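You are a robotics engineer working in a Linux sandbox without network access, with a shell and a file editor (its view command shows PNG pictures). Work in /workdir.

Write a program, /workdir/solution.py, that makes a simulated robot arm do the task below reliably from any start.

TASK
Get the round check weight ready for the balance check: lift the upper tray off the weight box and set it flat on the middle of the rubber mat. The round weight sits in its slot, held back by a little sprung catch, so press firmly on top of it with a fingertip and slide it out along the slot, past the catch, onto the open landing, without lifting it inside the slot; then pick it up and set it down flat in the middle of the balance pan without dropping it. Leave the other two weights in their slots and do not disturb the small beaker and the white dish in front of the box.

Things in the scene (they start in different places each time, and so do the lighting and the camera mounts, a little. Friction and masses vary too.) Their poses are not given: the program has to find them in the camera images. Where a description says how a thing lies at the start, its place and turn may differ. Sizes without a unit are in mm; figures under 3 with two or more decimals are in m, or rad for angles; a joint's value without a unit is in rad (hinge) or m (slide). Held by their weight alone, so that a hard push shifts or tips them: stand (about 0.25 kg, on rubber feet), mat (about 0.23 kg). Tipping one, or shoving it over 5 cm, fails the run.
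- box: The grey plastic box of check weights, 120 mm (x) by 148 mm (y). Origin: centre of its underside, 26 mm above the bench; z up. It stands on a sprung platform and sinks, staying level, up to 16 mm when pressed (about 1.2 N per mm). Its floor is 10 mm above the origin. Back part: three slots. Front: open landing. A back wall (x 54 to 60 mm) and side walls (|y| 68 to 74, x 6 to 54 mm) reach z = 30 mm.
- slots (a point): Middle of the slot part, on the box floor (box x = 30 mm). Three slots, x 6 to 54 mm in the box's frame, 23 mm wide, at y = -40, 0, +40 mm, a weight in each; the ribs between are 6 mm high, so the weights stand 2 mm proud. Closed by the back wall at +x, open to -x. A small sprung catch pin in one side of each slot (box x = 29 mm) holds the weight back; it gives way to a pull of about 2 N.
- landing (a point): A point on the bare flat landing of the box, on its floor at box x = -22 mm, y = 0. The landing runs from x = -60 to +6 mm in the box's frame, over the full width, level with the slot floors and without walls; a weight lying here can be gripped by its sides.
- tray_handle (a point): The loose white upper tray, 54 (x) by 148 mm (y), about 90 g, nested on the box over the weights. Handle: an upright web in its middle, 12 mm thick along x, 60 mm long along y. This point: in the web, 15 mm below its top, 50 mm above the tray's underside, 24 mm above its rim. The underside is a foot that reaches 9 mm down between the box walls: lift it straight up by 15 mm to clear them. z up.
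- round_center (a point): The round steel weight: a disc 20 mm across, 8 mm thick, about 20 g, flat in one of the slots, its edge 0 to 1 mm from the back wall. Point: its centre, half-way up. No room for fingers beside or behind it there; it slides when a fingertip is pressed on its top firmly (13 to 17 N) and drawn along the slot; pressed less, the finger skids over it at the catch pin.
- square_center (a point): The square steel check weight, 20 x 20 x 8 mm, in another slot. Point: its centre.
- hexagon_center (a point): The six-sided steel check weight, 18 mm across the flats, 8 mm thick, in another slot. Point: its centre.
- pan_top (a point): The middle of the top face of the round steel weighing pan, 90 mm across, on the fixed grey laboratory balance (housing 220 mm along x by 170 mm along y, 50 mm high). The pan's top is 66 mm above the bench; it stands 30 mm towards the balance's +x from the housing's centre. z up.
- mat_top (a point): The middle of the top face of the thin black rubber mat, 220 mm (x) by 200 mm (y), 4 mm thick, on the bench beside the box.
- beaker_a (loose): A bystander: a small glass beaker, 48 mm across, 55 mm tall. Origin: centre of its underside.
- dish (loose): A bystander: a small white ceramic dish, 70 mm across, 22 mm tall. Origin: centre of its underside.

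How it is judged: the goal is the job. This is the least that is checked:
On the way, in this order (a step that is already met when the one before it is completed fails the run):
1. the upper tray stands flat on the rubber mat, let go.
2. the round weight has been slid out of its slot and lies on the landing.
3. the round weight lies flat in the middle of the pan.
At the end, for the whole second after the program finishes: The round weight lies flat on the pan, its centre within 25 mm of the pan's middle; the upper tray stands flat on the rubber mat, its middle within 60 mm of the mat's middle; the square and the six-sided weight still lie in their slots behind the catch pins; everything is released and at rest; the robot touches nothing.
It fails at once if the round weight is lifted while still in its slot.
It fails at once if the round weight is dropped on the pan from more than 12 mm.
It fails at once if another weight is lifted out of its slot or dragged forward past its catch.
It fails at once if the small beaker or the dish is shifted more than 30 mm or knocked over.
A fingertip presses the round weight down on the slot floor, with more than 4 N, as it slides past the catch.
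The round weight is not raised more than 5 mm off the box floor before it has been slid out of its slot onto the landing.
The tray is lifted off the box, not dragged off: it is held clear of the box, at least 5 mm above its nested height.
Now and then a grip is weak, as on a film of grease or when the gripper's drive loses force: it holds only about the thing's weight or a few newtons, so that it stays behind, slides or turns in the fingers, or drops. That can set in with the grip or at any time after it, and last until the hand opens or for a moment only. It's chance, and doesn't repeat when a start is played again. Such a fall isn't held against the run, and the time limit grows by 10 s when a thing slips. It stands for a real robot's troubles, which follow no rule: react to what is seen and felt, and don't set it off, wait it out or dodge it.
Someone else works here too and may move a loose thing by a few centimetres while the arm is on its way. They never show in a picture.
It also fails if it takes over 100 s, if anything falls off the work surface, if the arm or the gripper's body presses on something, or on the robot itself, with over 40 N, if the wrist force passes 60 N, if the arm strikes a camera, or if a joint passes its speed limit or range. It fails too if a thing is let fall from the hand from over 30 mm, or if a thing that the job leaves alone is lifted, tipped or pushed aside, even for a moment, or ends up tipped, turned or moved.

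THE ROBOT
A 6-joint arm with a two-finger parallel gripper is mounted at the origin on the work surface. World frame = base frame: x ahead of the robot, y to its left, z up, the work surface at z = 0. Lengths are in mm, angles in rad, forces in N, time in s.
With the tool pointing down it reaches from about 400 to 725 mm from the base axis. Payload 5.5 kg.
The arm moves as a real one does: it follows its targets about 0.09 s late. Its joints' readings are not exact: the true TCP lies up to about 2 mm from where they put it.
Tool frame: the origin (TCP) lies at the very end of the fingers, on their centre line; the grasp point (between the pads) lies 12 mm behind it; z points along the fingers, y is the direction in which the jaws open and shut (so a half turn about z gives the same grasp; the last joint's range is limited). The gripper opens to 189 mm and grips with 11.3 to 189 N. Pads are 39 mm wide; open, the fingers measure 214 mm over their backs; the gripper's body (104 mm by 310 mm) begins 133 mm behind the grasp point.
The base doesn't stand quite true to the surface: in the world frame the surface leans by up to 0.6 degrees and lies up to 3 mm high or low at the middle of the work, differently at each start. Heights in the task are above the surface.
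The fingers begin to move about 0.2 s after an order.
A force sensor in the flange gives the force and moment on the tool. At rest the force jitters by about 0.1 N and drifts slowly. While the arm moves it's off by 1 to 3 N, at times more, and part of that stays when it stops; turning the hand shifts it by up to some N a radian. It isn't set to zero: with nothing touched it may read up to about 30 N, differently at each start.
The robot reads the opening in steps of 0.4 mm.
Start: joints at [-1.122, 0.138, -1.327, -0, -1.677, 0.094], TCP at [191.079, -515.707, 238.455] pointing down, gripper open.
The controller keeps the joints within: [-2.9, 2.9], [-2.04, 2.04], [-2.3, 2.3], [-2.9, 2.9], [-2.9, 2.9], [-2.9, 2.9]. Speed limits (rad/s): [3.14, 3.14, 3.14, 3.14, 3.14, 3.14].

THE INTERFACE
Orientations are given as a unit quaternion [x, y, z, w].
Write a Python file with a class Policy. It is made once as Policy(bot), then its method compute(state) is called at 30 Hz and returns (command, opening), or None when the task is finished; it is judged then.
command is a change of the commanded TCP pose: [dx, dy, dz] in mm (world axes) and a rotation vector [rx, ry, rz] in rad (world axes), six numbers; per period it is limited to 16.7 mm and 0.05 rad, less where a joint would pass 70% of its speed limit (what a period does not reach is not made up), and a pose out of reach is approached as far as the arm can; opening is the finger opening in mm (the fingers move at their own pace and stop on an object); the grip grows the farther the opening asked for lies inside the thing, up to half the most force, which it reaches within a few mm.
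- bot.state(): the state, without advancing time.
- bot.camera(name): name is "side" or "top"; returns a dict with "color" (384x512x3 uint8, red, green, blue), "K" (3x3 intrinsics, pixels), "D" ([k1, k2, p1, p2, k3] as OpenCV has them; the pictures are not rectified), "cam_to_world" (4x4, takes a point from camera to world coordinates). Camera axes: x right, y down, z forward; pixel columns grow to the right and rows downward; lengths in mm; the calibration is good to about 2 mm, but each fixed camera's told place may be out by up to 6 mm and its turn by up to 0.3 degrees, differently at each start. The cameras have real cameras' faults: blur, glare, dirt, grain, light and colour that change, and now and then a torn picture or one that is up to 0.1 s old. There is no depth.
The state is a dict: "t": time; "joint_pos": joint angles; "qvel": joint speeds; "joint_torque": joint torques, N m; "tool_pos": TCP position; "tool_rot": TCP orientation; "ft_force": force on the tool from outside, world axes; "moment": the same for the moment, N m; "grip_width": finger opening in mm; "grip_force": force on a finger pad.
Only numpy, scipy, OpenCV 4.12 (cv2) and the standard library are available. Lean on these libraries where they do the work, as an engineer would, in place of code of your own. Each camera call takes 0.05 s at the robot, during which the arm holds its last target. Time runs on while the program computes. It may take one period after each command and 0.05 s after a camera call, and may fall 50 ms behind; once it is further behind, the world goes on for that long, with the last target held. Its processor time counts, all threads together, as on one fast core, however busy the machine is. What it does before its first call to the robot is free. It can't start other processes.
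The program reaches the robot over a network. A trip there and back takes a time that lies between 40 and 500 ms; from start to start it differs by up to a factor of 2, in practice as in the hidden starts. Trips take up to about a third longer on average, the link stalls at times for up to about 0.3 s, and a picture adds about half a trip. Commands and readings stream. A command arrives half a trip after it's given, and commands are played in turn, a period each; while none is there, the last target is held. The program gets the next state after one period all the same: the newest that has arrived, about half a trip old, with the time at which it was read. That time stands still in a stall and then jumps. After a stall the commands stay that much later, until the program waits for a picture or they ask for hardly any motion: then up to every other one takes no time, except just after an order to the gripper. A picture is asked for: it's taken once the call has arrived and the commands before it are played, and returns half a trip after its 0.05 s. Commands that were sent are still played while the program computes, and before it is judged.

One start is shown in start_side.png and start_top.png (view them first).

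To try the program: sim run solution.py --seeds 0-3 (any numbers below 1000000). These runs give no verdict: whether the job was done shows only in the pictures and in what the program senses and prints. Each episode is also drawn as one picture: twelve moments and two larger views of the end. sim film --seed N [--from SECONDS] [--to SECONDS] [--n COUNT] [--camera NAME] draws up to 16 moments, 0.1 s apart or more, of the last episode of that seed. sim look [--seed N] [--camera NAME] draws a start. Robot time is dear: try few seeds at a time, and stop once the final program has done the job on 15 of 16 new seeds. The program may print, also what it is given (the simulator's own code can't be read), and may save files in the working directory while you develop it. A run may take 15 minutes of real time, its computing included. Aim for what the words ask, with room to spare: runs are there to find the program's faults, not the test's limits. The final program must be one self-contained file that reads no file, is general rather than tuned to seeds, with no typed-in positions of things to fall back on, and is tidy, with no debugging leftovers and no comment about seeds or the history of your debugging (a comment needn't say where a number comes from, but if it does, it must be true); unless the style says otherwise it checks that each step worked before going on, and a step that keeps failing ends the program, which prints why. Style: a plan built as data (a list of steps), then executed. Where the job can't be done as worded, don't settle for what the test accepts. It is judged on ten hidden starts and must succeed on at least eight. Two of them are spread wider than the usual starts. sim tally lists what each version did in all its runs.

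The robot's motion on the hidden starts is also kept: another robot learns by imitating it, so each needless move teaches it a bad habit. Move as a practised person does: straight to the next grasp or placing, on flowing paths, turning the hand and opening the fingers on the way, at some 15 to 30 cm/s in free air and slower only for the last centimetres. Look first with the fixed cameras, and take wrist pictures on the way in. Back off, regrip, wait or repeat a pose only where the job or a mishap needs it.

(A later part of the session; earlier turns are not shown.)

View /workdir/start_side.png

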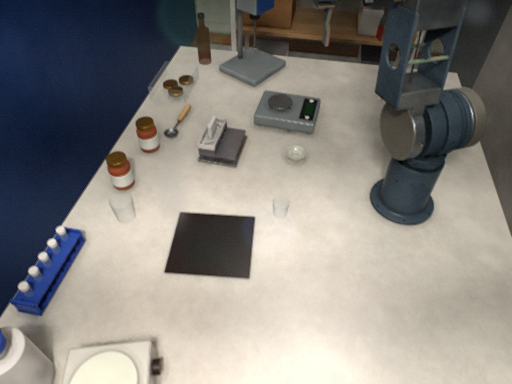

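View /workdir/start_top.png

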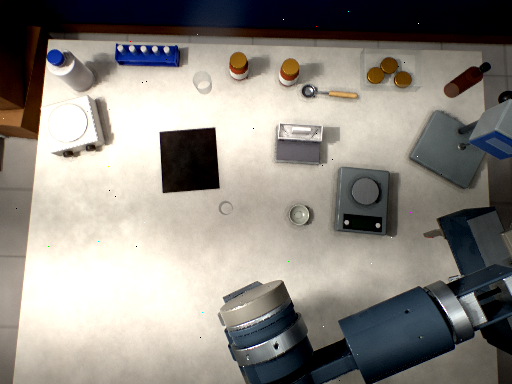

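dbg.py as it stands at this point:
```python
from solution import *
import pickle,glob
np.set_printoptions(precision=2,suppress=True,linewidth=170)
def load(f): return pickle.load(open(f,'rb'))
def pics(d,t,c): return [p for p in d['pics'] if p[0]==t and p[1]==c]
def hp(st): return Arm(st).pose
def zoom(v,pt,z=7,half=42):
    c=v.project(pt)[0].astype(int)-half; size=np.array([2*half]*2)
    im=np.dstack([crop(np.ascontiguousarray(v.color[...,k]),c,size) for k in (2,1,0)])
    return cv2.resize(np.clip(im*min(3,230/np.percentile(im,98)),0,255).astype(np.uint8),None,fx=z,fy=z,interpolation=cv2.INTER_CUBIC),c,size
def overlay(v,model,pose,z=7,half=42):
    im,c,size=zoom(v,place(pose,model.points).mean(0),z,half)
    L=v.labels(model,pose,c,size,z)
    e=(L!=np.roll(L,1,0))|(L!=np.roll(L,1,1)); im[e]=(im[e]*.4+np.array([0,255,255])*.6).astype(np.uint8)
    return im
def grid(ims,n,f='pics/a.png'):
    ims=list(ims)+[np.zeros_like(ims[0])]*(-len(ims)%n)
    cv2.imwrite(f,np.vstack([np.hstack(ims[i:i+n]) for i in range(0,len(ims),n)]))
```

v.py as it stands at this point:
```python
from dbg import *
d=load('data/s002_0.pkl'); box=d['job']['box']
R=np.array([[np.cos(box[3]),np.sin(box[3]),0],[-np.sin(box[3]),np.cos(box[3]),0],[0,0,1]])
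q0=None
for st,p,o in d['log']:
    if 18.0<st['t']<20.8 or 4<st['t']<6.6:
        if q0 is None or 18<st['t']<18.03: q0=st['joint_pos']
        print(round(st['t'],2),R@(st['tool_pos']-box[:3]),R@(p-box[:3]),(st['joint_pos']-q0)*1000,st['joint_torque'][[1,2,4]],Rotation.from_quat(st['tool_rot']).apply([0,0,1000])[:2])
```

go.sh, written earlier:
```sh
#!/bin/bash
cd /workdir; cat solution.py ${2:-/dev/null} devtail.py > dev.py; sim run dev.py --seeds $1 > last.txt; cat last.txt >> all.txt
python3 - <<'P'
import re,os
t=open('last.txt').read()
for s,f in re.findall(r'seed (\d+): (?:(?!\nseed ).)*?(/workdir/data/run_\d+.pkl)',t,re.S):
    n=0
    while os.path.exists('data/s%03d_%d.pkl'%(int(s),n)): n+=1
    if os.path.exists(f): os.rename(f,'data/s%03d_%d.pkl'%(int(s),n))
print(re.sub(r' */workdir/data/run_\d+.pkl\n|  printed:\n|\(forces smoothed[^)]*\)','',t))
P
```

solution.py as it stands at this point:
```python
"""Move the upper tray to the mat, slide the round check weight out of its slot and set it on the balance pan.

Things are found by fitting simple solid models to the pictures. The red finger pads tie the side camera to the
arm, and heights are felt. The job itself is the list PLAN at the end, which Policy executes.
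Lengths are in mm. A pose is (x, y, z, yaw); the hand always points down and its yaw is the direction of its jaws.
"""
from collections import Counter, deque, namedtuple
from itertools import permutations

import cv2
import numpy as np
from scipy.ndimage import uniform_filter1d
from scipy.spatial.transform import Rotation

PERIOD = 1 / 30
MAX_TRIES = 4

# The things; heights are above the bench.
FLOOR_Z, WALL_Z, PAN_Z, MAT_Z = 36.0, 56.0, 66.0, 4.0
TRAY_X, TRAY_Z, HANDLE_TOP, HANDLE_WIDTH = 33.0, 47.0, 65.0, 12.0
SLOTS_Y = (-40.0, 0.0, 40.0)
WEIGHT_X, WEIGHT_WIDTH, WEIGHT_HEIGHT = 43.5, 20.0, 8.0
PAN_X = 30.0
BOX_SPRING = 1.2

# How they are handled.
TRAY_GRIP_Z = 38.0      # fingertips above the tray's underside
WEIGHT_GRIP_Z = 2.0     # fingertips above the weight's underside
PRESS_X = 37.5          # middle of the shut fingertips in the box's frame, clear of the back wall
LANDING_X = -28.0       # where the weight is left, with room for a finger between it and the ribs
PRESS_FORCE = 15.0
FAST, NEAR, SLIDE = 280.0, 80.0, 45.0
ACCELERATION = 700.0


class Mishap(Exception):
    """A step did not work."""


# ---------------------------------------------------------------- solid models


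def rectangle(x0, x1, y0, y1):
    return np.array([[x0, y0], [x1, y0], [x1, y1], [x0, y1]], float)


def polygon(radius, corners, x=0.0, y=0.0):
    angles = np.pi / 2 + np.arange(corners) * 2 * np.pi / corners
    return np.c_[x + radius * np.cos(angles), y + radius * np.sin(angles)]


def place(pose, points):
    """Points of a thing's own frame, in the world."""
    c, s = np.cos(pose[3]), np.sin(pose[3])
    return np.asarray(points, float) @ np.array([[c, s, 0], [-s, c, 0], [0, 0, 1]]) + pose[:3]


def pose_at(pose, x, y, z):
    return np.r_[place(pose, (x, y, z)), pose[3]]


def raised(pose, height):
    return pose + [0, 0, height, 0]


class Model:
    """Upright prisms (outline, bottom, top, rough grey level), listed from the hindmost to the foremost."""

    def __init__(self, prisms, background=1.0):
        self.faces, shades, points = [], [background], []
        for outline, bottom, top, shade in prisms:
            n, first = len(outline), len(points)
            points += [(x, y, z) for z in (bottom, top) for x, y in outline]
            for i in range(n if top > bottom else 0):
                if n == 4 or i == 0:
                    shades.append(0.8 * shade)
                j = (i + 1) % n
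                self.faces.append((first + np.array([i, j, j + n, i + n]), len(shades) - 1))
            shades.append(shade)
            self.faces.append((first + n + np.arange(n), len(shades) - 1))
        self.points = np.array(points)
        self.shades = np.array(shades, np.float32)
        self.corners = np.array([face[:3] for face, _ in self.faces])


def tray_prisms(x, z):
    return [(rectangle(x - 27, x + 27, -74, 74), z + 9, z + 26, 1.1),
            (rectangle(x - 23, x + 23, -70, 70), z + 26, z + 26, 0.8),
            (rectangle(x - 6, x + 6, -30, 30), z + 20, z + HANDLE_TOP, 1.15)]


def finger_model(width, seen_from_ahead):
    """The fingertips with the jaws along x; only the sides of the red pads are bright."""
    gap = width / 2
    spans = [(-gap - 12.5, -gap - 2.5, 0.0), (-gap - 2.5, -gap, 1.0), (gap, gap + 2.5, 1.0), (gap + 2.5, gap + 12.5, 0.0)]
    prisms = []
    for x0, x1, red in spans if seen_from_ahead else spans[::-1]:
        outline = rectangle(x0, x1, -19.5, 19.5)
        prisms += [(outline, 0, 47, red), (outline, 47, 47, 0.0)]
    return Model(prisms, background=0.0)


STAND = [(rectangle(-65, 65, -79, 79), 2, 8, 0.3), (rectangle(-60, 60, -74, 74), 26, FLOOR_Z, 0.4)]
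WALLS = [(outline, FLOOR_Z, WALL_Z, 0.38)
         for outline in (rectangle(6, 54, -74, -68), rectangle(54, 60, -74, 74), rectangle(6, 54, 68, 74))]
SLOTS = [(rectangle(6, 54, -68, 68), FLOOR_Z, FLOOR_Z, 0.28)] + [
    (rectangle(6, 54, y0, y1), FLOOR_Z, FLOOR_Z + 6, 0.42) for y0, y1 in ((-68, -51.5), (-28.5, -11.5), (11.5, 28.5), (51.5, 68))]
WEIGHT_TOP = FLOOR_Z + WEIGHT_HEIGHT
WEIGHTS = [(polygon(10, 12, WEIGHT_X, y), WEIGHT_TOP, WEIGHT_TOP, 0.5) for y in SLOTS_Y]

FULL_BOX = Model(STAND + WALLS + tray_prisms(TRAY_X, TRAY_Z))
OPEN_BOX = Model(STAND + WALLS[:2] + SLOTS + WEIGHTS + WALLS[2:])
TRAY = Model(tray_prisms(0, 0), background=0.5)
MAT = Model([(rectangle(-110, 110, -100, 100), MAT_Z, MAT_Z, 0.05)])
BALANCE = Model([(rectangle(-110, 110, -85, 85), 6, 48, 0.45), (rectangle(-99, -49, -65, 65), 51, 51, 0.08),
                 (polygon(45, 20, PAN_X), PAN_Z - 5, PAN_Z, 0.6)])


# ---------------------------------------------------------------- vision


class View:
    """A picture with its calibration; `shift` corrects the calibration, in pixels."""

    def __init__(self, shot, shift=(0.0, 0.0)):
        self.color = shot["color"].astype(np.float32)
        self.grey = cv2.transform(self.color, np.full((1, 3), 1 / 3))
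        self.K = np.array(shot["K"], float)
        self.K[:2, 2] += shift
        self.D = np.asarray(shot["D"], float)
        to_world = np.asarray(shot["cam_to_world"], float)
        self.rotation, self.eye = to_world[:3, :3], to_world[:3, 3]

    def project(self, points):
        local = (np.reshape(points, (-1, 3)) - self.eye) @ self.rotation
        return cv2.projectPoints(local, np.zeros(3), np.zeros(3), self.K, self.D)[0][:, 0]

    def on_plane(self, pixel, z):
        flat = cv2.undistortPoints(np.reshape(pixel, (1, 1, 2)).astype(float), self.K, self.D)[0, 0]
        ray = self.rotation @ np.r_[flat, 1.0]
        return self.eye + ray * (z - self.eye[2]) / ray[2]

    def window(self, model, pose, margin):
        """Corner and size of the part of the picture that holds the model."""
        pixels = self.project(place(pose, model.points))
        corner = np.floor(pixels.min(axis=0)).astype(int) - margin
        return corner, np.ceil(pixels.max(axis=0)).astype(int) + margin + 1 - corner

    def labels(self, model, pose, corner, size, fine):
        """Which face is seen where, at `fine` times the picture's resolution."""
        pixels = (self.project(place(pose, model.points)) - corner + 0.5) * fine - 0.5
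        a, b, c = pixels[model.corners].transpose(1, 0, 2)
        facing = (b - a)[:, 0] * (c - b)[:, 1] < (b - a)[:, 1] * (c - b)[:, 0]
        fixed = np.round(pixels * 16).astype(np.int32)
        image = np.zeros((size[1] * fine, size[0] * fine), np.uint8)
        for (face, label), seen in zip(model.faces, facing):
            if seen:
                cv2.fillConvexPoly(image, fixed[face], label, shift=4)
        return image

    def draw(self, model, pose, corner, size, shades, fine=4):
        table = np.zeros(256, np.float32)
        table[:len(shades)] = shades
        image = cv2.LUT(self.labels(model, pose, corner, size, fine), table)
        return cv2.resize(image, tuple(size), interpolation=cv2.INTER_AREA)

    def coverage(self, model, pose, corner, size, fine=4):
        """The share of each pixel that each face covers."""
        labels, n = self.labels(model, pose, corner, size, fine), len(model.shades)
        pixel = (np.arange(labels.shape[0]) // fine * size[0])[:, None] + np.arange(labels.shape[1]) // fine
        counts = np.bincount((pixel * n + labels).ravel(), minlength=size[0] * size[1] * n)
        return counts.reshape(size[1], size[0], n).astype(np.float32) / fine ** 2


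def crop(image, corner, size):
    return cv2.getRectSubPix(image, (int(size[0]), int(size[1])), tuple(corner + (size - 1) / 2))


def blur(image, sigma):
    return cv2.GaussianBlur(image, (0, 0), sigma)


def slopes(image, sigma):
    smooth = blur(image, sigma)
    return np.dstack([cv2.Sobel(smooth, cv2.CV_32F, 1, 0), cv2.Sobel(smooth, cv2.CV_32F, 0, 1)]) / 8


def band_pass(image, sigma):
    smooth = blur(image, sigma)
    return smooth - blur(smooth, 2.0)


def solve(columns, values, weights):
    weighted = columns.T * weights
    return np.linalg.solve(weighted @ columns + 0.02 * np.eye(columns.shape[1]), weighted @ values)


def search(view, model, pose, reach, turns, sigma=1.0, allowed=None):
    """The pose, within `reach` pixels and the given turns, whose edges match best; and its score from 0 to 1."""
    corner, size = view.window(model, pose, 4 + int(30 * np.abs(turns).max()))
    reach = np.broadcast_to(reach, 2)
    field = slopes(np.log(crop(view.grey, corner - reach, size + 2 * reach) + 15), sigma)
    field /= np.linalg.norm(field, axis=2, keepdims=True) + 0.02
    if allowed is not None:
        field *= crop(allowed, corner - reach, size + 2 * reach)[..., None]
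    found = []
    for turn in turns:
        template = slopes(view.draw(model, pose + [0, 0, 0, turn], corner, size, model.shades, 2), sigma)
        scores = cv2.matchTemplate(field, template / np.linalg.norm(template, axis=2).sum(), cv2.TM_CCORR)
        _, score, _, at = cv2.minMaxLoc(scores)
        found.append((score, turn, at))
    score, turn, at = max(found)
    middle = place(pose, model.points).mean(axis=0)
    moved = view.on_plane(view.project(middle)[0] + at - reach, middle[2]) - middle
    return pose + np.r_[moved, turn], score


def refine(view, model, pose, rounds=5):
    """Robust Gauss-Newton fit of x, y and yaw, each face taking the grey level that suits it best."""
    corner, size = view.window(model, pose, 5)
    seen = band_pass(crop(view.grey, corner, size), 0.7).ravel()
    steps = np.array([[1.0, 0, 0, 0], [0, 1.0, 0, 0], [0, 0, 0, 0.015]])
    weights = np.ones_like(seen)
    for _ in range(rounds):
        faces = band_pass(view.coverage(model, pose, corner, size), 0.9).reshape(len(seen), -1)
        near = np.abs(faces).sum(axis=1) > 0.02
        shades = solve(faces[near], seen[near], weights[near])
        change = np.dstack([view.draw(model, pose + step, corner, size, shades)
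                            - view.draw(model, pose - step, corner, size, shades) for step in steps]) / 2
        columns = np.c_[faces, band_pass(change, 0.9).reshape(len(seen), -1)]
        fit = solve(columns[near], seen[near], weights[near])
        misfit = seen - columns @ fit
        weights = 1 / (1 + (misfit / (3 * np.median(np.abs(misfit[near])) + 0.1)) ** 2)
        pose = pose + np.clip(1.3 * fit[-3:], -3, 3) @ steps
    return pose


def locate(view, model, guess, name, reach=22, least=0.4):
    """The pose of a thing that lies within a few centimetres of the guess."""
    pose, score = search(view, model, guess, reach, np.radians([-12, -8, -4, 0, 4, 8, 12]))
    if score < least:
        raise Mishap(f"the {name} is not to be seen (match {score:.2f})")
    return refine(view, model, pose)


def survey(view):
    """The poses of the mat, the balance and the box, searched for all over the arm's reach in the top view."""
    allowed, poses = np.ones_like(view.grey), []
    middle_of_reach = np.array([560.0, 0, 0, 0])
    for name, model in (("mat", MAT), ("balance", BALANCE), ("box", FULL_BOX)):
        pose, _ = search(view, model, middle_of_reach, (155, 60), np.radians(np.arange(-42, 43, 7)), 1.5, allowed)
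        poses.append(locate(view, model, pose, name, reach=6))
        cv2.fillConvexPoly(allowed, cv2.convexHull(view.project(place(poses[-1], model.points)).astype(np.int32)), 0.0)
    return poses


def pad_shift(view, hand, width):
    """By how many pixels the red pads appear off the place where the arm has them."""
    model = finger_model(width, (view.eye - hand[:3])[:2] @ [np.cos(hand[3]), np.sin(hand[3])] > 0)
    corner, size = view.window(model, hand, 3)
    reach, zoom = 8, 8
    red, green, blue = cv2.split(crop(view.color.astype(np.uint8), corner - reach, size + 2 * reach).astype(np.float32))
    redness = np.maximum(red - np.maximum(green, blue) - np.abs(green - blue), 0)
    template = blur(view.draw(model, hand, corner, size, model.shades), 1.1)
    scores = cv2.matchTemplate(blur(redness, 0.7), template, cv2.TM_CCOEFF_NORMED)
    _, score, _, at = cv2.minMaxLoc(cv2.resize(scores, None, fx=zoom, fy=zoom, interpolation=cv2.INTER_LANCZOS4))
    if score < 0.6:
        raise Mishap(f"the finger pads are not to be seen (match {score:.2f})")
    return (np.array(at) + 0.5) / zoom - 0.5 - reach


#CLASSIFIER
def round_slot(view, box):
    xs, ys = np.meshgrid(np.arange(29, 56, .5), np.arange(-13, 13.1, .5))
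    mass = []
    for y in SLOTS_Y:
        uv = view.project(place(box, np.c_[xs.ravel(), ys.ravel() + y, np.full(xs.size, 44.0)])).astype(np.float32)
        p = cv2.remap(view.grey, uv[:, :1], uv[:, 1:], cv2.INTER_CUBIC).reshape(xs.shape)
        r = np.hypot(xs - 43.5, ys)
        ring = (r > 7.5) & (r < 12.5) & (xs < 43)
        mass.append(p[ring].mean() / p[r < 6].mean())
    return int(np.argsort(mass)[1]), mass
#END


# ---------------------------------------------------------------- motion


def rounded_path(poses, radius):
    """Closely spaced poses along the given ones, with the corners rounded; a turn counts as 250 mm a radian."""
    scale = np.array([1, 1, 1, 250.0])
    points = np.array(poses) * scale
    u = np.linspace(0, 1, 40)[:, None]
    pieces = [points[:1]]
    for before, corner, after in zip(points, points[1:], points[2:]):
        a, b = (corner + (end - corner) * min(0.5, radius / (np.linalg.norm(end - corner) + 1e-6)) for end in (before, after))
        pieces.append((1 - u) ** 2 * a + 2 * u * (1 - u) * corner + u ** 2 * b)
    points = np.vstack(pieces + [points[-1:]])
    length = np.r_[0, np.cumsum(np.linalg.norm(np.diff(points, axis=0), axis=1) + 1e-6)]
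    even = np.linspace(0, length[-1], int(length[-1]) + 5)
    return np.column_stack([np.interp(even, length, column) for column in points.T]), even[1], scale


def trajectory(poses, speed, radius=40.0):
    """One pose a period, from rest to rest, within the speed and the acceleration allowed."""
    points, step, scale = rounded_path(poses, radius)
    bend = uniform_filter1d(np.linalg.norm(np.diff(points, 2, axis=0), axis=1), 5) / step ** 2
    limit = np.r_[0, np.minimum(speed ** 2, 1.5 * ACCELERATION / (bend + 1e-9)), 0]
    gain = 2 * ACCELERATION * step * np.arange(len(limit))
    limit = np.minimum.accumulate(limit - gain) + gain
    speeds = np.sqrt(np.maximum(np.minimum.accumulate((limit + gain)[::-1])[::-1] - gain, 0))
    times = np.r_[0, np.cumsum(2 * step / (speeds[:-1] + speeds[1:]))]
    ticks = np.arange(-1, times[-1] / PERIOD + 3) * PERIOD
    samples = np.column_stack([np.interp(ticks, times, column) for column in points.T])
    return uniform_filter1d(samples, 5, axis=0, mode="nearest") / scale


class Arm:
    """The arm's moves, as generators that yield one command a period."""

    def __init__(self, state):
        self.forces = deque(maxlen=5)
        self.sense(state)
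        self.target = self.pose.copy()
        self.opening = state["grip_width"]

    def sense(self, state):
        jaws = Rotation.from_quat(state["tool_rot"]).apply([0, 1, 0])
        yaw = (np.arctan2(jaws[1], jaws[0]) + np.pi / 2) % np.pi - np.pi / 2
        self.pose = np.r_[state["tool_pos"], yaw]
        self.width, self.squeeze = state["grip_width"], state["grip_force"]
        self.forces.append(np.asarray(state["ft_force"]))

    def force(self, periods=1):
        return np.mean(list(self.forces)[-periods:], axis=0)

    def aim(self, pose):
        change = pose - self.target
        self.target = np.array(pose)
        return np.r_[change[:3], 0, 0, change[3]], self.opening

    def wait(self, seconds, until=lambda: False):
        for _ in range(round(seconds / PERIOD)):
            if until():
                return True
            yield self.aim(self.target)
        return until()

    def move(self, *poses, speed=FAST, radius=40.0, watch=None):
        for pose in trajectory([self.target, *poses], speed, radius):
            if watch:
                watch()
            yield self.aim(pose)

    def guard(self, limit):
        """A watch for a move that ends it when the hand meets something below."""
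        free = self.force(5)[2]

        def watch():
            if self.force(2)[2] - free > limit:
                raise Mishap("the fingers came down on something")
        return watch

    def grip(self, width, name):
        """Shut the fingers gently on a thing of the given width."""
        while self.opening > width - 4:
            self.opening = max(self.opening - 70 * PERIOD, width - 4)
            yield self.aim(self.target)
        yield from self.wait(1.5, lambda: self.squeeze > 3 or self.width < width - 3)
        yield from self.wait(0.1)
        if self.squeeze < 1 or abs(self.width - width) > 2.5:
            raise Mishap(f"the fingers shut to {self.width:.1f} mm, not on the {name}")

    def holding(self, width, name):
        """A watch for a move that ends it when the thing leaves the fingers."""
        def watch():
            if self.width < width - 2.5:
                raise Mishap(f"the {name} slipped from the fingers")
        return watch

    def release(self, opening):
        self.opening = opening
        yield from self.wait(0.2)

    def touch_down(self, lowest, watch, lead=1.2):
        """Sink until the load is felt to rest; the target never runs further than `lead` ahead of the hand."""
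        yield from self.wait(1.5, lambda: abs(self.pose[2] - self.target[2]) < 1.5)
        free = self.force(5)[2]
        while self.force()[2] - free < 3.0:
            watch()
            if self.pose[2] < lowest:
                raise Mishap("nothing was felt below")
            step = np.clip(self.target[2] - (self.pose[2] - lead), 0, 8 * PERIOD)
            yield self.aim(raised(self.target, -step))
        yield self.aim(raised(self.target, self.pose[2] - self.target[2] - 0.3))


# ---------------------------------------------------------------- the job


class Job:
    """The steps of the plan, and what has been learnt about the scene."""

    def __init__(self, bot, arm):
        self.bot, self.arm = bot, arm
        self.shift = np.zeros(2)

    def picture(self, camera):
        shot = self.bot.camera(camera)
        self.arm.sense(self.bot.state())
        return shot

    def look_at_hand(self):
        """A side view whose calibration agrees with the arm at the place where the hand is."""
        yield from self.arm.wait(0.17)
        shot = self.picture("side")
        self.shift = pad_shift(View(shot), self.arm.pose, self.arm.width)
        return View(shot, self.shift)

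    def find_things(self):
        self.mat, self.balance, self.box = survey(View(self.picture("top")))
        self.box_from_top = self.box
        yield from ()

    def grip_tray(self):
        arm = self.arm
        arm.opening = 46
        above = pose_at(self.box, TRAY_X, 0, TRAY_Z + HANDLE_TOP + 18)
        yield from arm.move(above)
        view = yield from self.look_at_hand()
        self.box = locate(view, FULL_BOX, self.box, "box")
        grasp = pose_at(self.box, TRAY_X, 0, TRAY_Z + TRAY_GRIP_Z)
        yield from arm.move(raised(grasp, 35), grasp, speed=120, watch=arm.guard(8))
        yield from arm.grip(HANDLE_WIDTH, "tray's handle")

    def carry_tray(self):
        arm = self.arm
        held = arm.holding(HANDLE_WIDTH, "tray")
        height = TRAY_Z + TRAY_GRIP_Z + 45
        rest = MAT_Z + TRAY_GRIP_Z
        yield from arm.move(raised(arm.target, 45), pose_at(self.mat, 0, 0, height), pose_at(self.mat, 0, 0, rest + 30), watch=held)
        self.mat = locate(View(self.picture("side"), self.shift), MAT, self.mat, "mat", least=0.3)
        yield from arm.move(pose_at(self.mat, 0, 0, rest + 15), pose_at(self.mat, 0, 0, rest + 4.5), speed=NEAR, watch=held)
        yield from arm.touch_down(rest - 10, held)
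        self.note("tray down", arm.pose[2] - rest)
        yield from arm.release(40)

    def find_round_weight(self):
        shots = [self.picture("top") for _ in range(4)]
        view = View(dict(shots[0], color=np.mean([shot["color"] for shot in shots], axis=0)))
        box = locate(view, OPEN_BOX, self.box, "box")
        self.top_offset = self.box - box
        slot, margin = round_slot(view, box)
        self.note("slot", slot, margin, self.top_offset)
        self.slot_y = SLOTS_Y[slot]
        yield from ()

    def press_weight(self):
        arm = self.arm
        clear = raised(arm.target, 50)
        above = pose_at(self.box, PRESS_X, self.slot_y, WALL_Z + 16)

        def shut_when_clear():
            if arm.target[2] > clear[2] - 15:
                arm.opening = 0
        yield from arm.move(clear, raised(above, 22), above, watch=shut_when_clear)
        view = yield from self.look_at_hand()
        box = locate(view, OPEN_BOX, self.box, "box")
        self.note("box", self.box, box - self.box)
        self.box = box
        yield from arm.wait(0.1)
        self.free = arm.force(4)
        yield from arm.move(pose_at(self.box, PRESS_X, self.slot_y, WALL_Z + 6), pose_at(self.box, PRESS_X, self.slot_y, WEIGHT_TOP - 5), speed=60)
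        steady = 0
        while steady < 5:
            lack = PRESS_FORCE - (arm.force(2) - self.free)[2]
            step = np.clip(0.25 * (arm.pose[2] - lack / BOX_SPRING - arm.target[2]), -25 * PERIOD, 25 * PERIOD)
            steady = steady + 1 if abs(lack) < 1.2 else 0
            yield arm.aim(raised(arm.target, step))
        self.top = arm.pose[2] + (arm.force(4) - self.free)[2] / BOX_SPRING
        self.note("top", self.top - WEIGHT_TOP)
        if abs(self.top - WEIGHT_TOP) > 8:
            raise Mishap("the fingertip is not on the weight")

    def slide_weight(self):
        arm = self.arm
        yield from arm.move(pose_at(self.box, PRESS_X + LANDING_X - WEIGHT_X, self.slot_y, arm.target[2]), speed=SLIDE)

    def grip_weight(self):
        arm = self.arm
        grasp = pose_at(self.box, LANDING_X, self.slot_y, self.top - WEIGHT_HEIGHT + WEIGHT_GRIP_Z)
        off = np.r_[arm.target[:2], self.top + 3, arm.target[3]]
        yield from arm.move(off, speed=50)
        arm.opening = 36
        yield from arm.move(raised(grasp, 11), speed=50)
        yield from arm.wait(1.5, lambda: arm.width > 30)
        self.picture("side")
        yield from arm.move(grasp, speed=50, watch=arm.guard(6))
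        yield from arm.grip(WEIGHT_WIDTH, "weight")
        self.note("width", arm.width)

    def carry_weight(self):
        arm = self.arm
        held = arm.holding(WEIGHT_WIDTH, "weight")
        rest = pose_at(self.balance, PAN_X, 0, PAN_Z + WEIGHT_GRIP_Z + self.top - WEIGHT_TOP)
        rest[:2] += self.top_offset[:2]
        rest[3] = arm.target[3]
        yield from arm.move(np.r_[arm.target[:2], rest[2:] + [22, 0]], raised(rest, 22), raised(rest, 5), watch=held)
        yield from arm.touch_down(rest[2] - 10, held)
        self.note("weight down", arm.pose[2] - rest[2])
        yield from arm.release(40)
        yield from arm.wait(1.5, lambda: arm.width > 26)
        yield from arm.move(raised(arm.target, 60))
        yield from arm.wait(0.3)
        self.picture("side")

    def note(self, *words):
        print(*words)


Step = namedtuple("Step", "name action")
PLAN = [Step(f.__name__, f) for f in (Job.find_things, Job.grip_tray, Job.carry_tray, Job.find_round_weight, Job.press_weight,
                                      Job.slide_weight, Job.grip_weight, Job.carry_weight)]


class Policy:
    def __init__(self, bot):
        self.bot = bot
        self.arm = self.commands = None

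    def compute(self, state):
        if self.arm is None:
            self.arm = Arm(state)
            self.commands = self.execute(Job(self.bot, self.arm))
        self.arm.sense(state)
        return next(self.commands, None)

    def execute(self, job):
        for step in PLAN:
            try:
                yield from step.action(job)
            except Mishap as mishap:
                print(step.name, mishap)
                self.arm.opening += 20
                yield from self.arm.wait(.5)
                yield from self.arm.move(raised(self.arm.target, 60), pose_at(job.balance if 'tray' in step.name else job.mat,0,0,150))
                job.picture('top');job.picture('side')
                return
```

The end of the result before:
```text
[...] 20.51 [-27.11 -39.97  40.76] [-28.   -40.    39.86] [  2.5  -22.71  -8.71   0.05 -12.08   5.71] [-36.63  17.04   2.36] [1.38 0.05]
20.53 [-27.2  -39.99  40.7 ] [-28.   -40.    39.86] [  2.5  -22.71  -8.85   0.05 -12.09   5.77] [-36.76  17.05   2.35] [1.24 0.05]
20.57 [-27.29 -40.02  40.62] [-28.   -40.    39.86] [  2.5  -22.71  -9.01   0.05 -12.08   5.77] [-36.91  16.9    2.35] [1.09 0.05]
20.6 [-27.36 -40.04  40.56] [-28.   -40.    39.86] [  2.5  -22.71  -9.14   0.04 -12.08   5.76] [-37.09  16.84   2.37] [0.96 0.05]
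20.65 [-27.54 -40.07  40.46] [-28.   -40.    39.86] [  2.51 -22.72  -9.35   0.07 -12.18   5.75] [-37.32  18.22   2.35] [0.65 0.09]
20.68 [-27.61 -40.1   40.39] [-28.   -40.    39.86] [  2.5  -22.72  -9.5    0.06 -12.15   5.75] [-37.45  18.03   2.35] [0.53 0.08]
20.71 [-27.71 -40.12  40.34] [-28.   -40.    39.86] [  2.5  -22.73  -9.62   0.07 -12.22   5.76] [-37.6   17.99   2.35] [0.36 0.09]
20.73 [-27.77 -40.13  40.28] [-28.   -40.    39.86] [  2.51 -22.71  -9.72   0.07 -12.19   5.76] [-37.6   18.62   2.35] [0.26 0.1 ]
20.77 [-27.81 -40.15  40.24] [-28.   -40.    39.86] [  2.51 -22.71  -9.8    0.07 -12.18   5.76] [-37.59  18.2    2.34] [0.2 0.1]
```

```bash
cd /workdir; cat > w.py <<'E'
from dbg import *
import sys,os
def topview(d):
    shots=[p[2] for p in pics(d,'find_round_weight','top')]
    if not shots: return None
    return View(dict(shots[0],color=np.mean([s['color'] for s in shots],0)))
def rectify(v,box,z=4,interp=cv2.INTER_CUBIC):
    xs,ys=np.meshgrid(np.arange(62,18,-1/z),np.arange(62,-62,-1/z),indexing='ij')
    uv=v.project(place(box,np.c_[xs.ravel(),ys.ravel(),np.full(xs.size,44.)])).astype(np.float32).reshape(*xs.shape,2)
    p=cv2.remap(v.color,uv[...,0],uv[...,1],interp)[...,::-1]
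    lo,hi=np.percentile(p,[1,96]); return np.clip((p-lo)/(hi-lo)*225,0,255).astype(np.uint8).copy()
if __name__=='__main__':
  ims=[]
  for f in sys.argv[1:]:
    d=load(f); v=topview(d)
    if v is None: continue
    box=locate(v,OPEN_BOX,d['job']['box'],'b')
    a=rectify(v,box); cv2.putText(a,f[5:11],(0,12),0,.5,(0,255,255)); ims+=[a,rectify(v,box,interp=cv2.INTER_NEAREST)]
    s=pics(d,'press_weight','side')
    if s:
        v=View(s[0][2]); ims.append(rectify(v,locate(v,OPEN_BOX,box,'b')))
    else: ims.append(a*0)
  grid(ims,3)
E
python3 w.py data/s00[012]_0.pkl
```

View /workdir/pics/a.png

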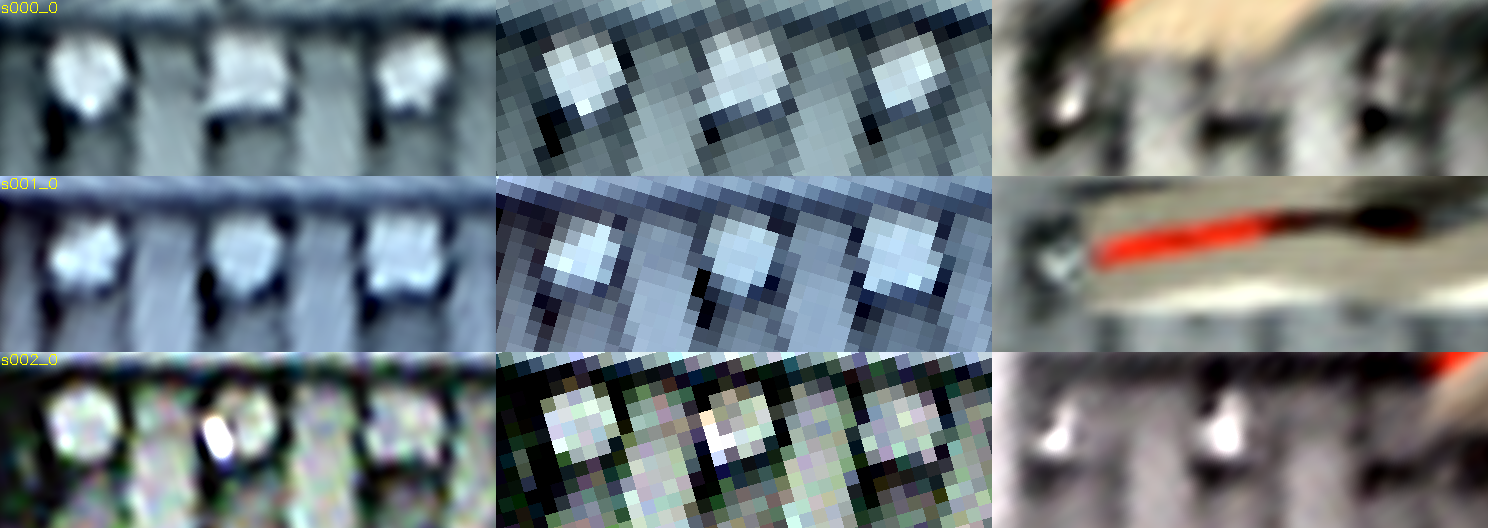

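```bash
cd /workdir; cat > v.py <<'E'
from dbg import *
ims=[]
for f in ['data/s000_0.pkl','data/s001_0.pkl','data/s002_0.pkl']:
  d=load(f)
  for cam,tag in (('top','find_things'),('side','grip_tray')):
    v=View(pics(d,tag,cam)[0][2]); m=locate(v,MAT,d['job']['mat'],'m')
    im=np.full((400,900,3),255,np.uint8)
    c=v.project(place(m,[[100,-80,4],[100,-80,4]]))
    for k,(a,b) in enumerate((((110,-80,4),(110,80,4)),((-90,100,4),(90,100,4)))):
        A,B=v.project(place(m,[a,b])); t=(B-A)/np.linalg.norm(B-A); n=np.array([t[1],-t[0]])
        yy,xx=np.mgrid[:384,:512]; P=np.dstack([xx,yy])-A; s=P@t; q=P@n
        sel=(s>0)&(s<np.linalg.norm(B-A))&(abs(q)<4.5)
        for qq,g in zip(q[sel],v.color[...,1][sel]): cv2.circle(im,(int(450+qq*100),int(390-g*1.5)),2,(255*k,0,255-255*k),-1)
    for x in range(50,900,100): cv2.line(im,(x,0),(x,400),(200,200,200))
    ims.append(im)
grid(ims,2)
E
python3 v.py
```

View /workdir/pics/a.png

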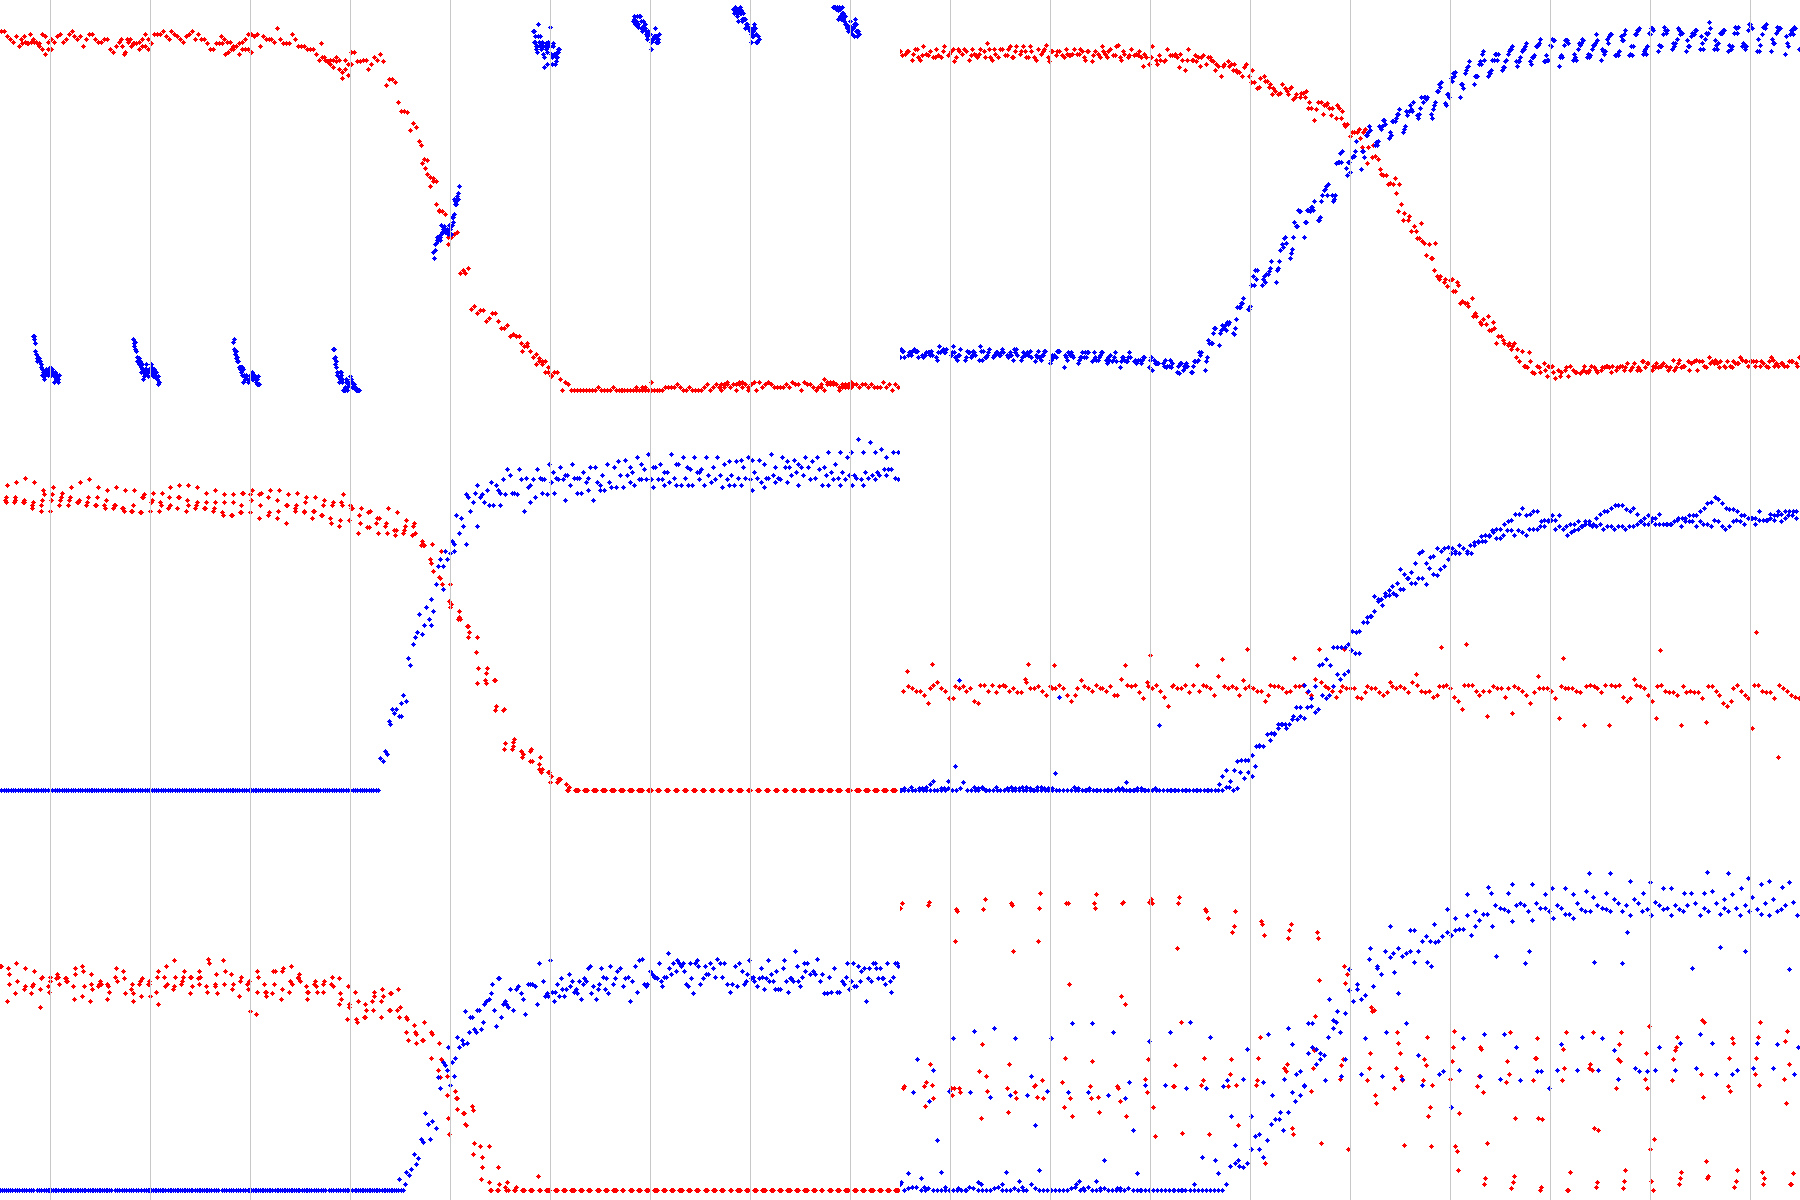

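```bash
cd /workdir; cat > cls.py <<'E'
GRID = 0.25


def shape_images(sigma):
    """Blurred top views of the round, square and six-sided weight, each in a few sizes, on a fine grid."""
    x, y = np.mgrid[-100:101, -100:101] * GRID
    flats = [np.abs(x * np.cos(a) + y * np.sin(a)) for a in np.radians([0, 60, 120])]
    outside = [np.hypot(x, y) - 10, np.maximum(np.abs(x), np.abs(y)) - 10, np.max(flats, axis=0) - 9]
    return np.array([[blur(np.clip((grown - d) / GRID + 0.5, 0, 1).astype(np.float32), sigma / GRID)
                      for grown in (-0.9, -0.45, 0.0, 0.45)] for d in outside])


SHAPES = shape_images(1.5)
HALF_LENGTHS = (10, 10, 9)


def round_slot(view, box, full=False):
    from scipy.special import logsumexp, ndtr
    corner, size = view.window(OPEN_BOX, box, 0)
    pixels = np.mgrid[:size[0], :size[1]].reshape(2, -1).T + corner
    rays = np.c_[cv2.undistortPoints(pixels[:, None].astype(float), view.K, view.D)[:, 0], np.ones(len(pixels))] @ view.rotation.T
    spots = view.eye + rays * (WEIGHT_TOP - view.eye[2]) / rays[:, 2:]
    local = place(np.r_[0, 0, 0, -box[3]], spots - box[:3])
    grey = view.grey[pixels[:, 1], pixels[:, 0]]
    dx, dy = np.arange(-10, 11) * GRID, np.arange(-5, 6) * 2 * GRID
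    costs = np.zeros((3, 3, 4, len(dx), len(dy)))
    info = []
    for slot, middle in enumerate(SLOTS_Y):
        inside = (local[:, 0] > 29) & (local[:, 0] < 56) & (np.abs(local[:, 1] - middle) < 15)
        x, y, g = local[inside, 0], local[inside, 1] - middle, grey[inside]
        level = np.median(g[np.hypot(x - WEIGHT_X, y) < 7])
        spread = level - np.percentile(g, 10)
        trust = np.where(g > level + 0.6 * spread, 0.0, 1.0)
        trust[(x < 33) & (y > 4)] *= 0.3
        wall = ndtr((x - 54) / 1.5)
        ground = np.c_[np.ones_like(x), wall, ndtr((y - 11.5) / 1.5) * (1 - wall), ndtr((-y - 11.5) / 1.5) * (1 - wall),
                       ndtr((31 - x) / 1.5) * ndtr((11.5 - np.abs(y)) / 1.5)] * trust[:, None]
        rest = (np.eye(len(x)) - ground @ np.linalg.pinv(ground)) * trust
        seen = rest @ g
        for kind, half in enumerate(HALF_LENGTHS):
            i = np.round((x - (53.5 - half) - dx[:, None, None]) / GRID).astype(int) + 100
            j = np.round((y - dy[:, None]) / GRID).astype(int) + 100
            drawn = SHAPES[kind][:, i, j] @ rest.T
            costs[slot, kind] = seen @ seen - np.maximum(drawn @ seen, 0) ** 2 / (drawn ** 2).sum(axis=-1)
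        costs[slot] = 0.25 * trust.sum() * np.log(costs[slot])
    like = logsumexp(-costs, axis=4)
    like = logsumexp(np.lib.stride_tricks.sliding_window_view(like, 5, axis=3), axis=-1)
    total = {order: logsumexp(sum(like[slot, kind] for slot, kind in enumerate(order))) for order in permutations(range(3))}
    by_slot = np.array([logsumexp([v for order, v in total.items() if order[slot] == 0]) for slot in range(3)])
    if full:
        return by_slot - by_slot.max(), max(total, key=total.get), costs
    return int(by_slot.argmax()), by_slot - by_slot.max()
E
cat > setcls.py <<'E'
import re
s=open('solution.py').read()
s=re.sub(r'#CLASSIFIER\n.*#END\n',lambda m:'#CLASSIFIER\n'+open('cls.py').read()+'#END\n',s,flags=re.S)
open('solution.py','w').write(s)
E
python3 setcls.py; cat > t.py <<'E'
from w import *
import time
for f in sys.argv[1:]:
    d=load(f); v=topview(d)
    if v is None: continue
    box=locate(v,OPEN_BOX,d['job']['box'],'b'); t=time.time()
    r,o,c=round_slot(v,box,True); print(f,r,''.join('RSH'[k] for k in o),round(time.time()-t,3),[tuple(int(i) for i in np.unravel_index(c[s,k].argmin(),c.shape[2:])) for s,k in enumerate(o)], (c.min((2,3,4))-c.min((1,2,3,4))[:,None]).ravel().round(1))
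E
python3 t.py data/s00[012]_0.pkl
```

```text
data/s000_0.pkl [ -8.51 -16.93   0.  ] HSR 0.018 [(1, 7, 4), (1, 11, 5), (1, 10, 5)] [ 2.5 12.7  0.   9.3  0.   9.6  0.   7.9  1.2]
data/s001_0.pkl [-18.51   0.    -2.46] SRH 0.014 [(1, 8, 7), (1, 8, 6), (0, 2, 6)] [ 9.5  0.   9.7  0.  12.3  0.5  1.5  7.7  0. ]
data/s002_0.pkl [-12.66  -2.16   0.  ] SHR 0.017 [(0, 10, 6), (2, 7, 8), (0, 12, 7)] [ 4.8  0.   4.8  1.5  6.8  0.   0.  12.5  2. ]
```

```bash
cd /workdir; python3 - <<'E'
s=open('solution.py').read()
a=s.index('class Arm:'); b=s.index('Step = namedtuple')
s=s[:a]+'''class Arm:
    """The arm's moves, as generators that yield one command a period."""

    def __init__(self, state):
        self.upward = deque(maxlen=15)
        self.sense(state)
        self.target = self.pose.copy()
        self.opening = state["grip_width"]

    def sense(self, state):
        jaws = Rotation.from_quat(state["tool_rot"]).apply([0, 1, 0])
        self.pose = np.r_[state["tool_pos"], (np.arctan2(jaws[1], jaws[0]) + np.pi / 2) % np.pi - np.pi / 2]
        self.width, self.squeeze = state["grip_width"], state["grip_force"]
        self.upward.append(state["ft_force"][2])

    @property
    def pressure(self):
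        """The force on the empty fingertips; the reading is the mean of the two pads."""
        return 2 * self.squeeze

    def aim(self, pose):
        change = pose - self.target
        self.target = np.array(pose)
        return np.r_[change[:3], 0, 0, change[3]], self.opening

    def wait(self, seconds, until=lambda: False):
        for _ in range(round(seconds / PERIOD)):
            if until():
                return
            yield self.aim(self.target)

    def move(self, *poses, speed=FAST, radius=40.0, watch=lambda: None):
        for pose in trajectory([self.target, *poses], speed, radius):
            watch()
            yield self.aim(pose)

    def untouched(self):
        if self.pressure > 2.5:
            raise Mishap("the fingers came down on something")

    def holding(self, name):
        """A watch that ends a move when the thing leaves the fingers."""
        width = self.width

        def watch():
            if self.width < width - 2.5 or self.squeeze < 0.02:
                raise Mishap(f"the {name} slipped from the fingers")
        return watch

    def grip(self, width, name):
        """Shut the fingers gently on a thing of the given width."""
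        while self.opening > width - 4:
            self.opening = max(self.opening - 70 * PERIOD, width - 4)
            yield self.aim(self.target)
        yield from self.wait(1.3, lambda: self.squeeze > 40 or self.width < width - 3)
        if abs(self.width - width) > 2.5:
            raise Mishap(f"the fingers shut to {self.width:.1f} mm, not on the {name}")
        if self.squeeze < 40:
            raise Mishap(f"the grip on the {name} is weak")

    def ease(self):
        """Hold lightly, so that the thing gives way in the fingers if it meets the ground early."""
        self.opening = self.width - 0.3

    def touch_down(self, lowest, watch):
        """Sink until the load is felt to rest; the target never runs far ahead of the hand."""
        free = np.median(self.upward)
        for _ in range(round(8 / PERIOD)):
            if min(self.upward[-1], self.upward[-2]) - free > 4.0:
                yield self.aim(raised(self.target, np.clip(self.pose[2] - self.target[2] - 0.6, 0, 4)))
                return
            watch()
            if self.pose[2] < lowest:
                break
            yield self.aim(raised(self.target, -np.clip(self.target[2] - self.pose[2] + 2.6, 0, 6 * PERIOD)))
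        raise Mishap("nothing was felt below")


# ---------------------------------------------------------------- the job


class Job:
    """The steps of the plan, and what has been learnt about the scene."""

    def __init__(self, bot, arm):
        self.bot, self.arm = bot, arm
        self.shift = np.zeros(2)

    def picture(self, camera):
        shot = self.bot.camera(camera)
        self.arm.sense(self.bot.state())
        return shot

    def look_at_hand(self):
        """A side view whose calibration agrees with the arm at the place where the hand is."""
        yield from self.arm.wait(0.27)
        shot = self.picture("side")
        self.shift = pad_shift(View(shot), self.arm.pose, self.arm.width)
        return View(shot, self.shift)

    def find_things(self):
        self.mat, self.balance, self.box = survey(View(self.picture("top")))
        yield from ()

    def grip_tray(self):
        arm = self.arm
        arm.opening = 46
        above = pose_at(self.box, TRAY_X, 0, TRAY_Z + HANDLE_TOP + 18)
        yield from arm.move(above)
        view = yield from self.look_at_hand()
        self.box = locate(view, FULL_BOX, self.box, "box")
        grasp = pose_at(self.box, TRAY_X, 0, TRAY_Z + TRAY_GRIP_Z)
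        yield from arm.move(raised(grasp, 35), grasp, speed=120, watch=arm.untouched)
        yield from arm.grip(HANDLE_WIDTH, "tray's handle")

    def carry_tray(self):
        arm = self.arm
        held = arm.holding("tray")
        height = TRAY_Z + TRAY_GRIP_Z + 55
        rest = MAT_Z + TRAY_GRIP_Z
        yield from arm.move(raised(arm.target, 55), pose_at(self.mat, 0, 0, height - 15), pose_at(self.mat, 0, 0, rest + 34), radius=28, watch=held)
        arm.ease()
        yield from arm.wait(0.1)
        self.mat = locate(View(self.picture("side"), self.shift), MAT, self.mat, "mat", least=0.3)
        yield from arm.move(pose_at(self.mat, 0, 0, rest + 18), pose_at(self.mat, 0, 0, rest + 4), speed=NEAR, watch=held)
        yield from arm.touch_down(rest - 10, held)
        self.note("tray down", arm.pose[2] - rest, arm.squeeze)
        arm.opening = 40
        yield from arm.wait(0.07)

    def find_round_weight(self):
        shots = [self.picture("top") for _ in range(4)]
        view = View(dict(shots[0], color=np.mean([shot["color"] for shot in shots], axis=0)))
        box = locate(view, OPEN_BOX, self.box, "box")
        self.top_offset = self.box - box
        slot, margin = round_slot(view, box)
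        self.note("slot", slot, margin, self.top_offset)
        self.slot_y = SLOTS_Y[slot]
        yield from ()

    def press_weight(self):
        arm = self.arm
        clear = raised(arm.target, 55)
        above = pose_at(self.box, PRESS_X, self.slot_y, WALL_Z + 16)

        def shut_when_clear():
            if arm.target[2] > clear[2] - 15:
                arm.opening = 0
        yield from arm.move(clear, raised(above, 22), above, radius=28, watch=shut_when_clear)
        view = yield from self.look_at_hand()
        box = locate(view, OPEN_BOX, self.box, "box")
        self.note("box", self.box, box - self.box)
        self.box = box
        yield from arm.move(pose_at(box, PRESS_X, self.slot_y, WALL_Z + 8), pose_at(box, PRESS_X, self.slot_y, WEIGHT_TOP - 6), speed=50)
        for _ in range(round(4 / PERIOD)):
            self.top = arm.pose[2] + arm.pressure / BOX_SPRING
            if arm.pressure > 13 and abs(arm.pose[2] - arm.target[2]) < 2:
                break
            aim = self.top - 14.3 / BOX_SPRING - 1.0
            yield arm.aim(raised(arm.target, np.clip(0.5 * (aim - arm.target[2]), -30 * PERIOD, 30 * PERIOD)))
        self.note("top", self.top - WEIGHT_TOP, arm.pressure)
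        if abs(self.top - WEIGHT_TOP) > 8:
            raise Mishap("the fingertip is not on the weight")

    def slide_weight(self):
        arm = self.arm
        under_finger = pose_at(self.box, WEIGHT_X, self.slot_y, 0)[:2] - arm.pose[:2]
        end = pose_at(self.box, PRESS_X + LANDING_X - WEIGHT_X, self.slot_y, arm.target[2])
        trim = 0.0
        for pose in trajectory([arm.target, end], SLIDE):
            trim += 0.03 * (arm.pressure - PRESS_FORCE) / BOX_SPRING
            yield arm.aim(raised(pose, trim))
        self.note("slid", arm.pressure, trim)
        yield from arm.move(np.r_[end[:2], self.top + 5, end[3]], speed=50)
        arm.opening = 40
        last = arm.pose
        while arm.pressure > 0.3:
            last = arm.pose
            yield arm.aim(arm.target)
        self.note("left at", last[2] - self.top, last - end)
        self.weight = np.r_[last[:2] + under_finger, self.top - WEIGHT_HEIGHT, end[3]]

    def grip_weight(self):
        arm = self.arm
        grasp = raised(self.weight, WEIGHT_GRIP_Z)
        yield from arm.move(raised(grasp, 11), speed=50)
        yield from arm.wait(1.5, lambda: arm.width > 30)
        self.picture("side")
        yield from arm.move(grasp, speed=40)
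        yield from arm.grip(WEIGHT_WIDTH, "weight")
        self.note("width", arm.width)

    def carry_weight(self):
        arm = self.arm
        held = arm.holding("weight")
        rest = pose_at(self.balance, PAN_X, 0, PAN_Z + WEIGHT_GRIP_Z + self.top - WEIGHT_TOP)
        rest[:2] += self.top_offset[:2]
        rest[3] = arm.target[3]

        def ease_when_near():
            held()
            if np.linalg.norm(arm.target - rest) < 80 and arm.opening < arm.width - 1:
                arm.ease()
        yield from arm.move(np.r_[arm.target[:2], rest[2:] + [22, 0]], raised(rest, 22), raised(rest, 4), watch=ease_when_near)
        yield from arm.touch_down(rest[2] - 10, held)
        self.note("weight down", arm.pose[2] - rest[2], arm.squeeze)
        arm.opening = 40
        yield from arm.wait(0.3)
        yield from arm.move(raised(arm.target, 60))
        yield from arm.wait(0.1)
        self.picture("side")

    def note(self, *words):
        print(*words)


'''+s[b:]
s=s.replace("LANDING_X = -28.0","LANDING_X = -29.0").replace("PRESS_FORCE = 15.0","PRESS_FORCE = 15.7")
open('solution.py','w').write(s)
E
./go.sh 0-5
```

```text
seed 0: ran (25.85 s, 0.45 s of it while the program computed)
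  peaks : {'wrist_N': 31.7, 'joint_speed': 0.26}
    tray down -8.051856811074394 23.808877766132355
    slot 2 [ -7.93 -16.47   0.  ] [-0.02 -0.12 -0.   -0.  ]
    box [638.38 -88.23  -0.    -0.35] [-0.27  3.87 -0.    0.02]
    top 4.522417481865737 13.221390140242875
    slid 16.164743599947542 0.901796694169754
    left at -1.6507465365807832 [-4.18 -0.42 11.27  0.  ]
    grip_weight the fingers shut to 17.3 mm, not on the weight
seed 1: ran (24.37 s, 0.26 s of it while the program computed)
  peaks : {'wrist_N': 18.26, 'joint_speed': 0.2}
    tray down 0.807961255696398 10.97610354423523
    slot 1 [-17.68   0.    -1.67] [-0.06  1.73 -0.    0.  ]
    box [637.62 143.17   0.     0.31] [ 1.89  0.39  0.   -0.  ]
    top 0.4166410621764385 13.452377440407872
    slid 16.462707594037056 1.133725623274223
    left at -1.7592414923128459 [-4.26 -0.56 11.22  0.  ]
    width 18.054000000000002
    carry_weight the weight slipped from the fingers
seed 2: ran (25.74 s, 0.27 s of it while the program computed)
  peaks : {'wrist_N': 33.19, 'joint_speed': 0.26}; upsets: ['mat was moved 19 mm at 7.1 s']
    tray down -1.9647123674032727 23.68447244167328
    slot 2 [-13.15  -1.28   0.  ] [-4.93  5.96 -0.   -0.03]
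    box [594.05 -36.43  -0.    -0.32] [ 0.9   2.06 -0.    0.02]
    top 2.136132773888008 13.056886796839535
    slid 16.003875732421875 0.30852018786536195
    left at -1.9414240796440794 [-4.38 -0.76 10.76  0.  ]
    width 17.7
    weight down 1.592916172508339 34.42576512694359
seed 3: ran (23.63 s, 0.21 s of it while the program computed)
  peaks : {'wrist_N': 24.22, 'joint_speed': 0.23}; upsets: ['mat was moved 25 mm at 1.8 s']
    tray down -0.9129138954968568 23.561943769454956
    slot 1 [-0.1   0.   -0.35] [ 1.88 13.62 -0.   -0.  ]
    box [575.23  -6.53  -0.     0.05] [-1.76  4.49 -0.    0.01]
    top 1.4830776358799937 13.398579749110162
    slid 15.425483234268107 -0.22072445736950064
    left at -2.60150087906991 [-4.52 -0.55  9.57  0.  ]
    grip_weight the fingers shut to 17.0 mm, not on the weight
seed 4: ran (24.66 s, 0.26 s of it while the program computed)
  peaks : {'wrist_N': 19.68, 'joint_speed': 0.27}
    tray down 1.1358934798367954 10.65090760588646
    slot 1 [-19.32   0.    -0.18] [ 3.17 -3.82 -0.    0.01]
    box [548.08  72.15   0.    -0.29] [-2.1   4.86  0.    0.01]
    top 4.881501430299004 13.320322232320905
    slid 16.1112067848444 0.5226408456452205
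    left at -1.5907779974545235 [-4.2  -1.44 11.27 -0.  ]
    width 17.7
    weight down -1.0143883123348019 25.058183893561363
seed 5: ran (11.04 s, 0.23 s of it while the program computed)
  peaks : {'wrist_N': 5.83, 'joint_speed': 0.27}
    carry_tray the tray slipped from the fingers
seed 0 drawn, picture: /workdir/pics/film_14_0.png
seed 1 drawn, picture: /workdir/pics/film_14_1.png
seed 2 drawn, picture: /workdir/pics/film_14_2.png
seed 3 drawn, picture: /workdir/pics/film_14_3.png
seed 4 drawn, picture: /workdir/pics/film_14_4.png
seed 5 drawn, picture: /workdir/pics/film_14_5.png
6 run
```

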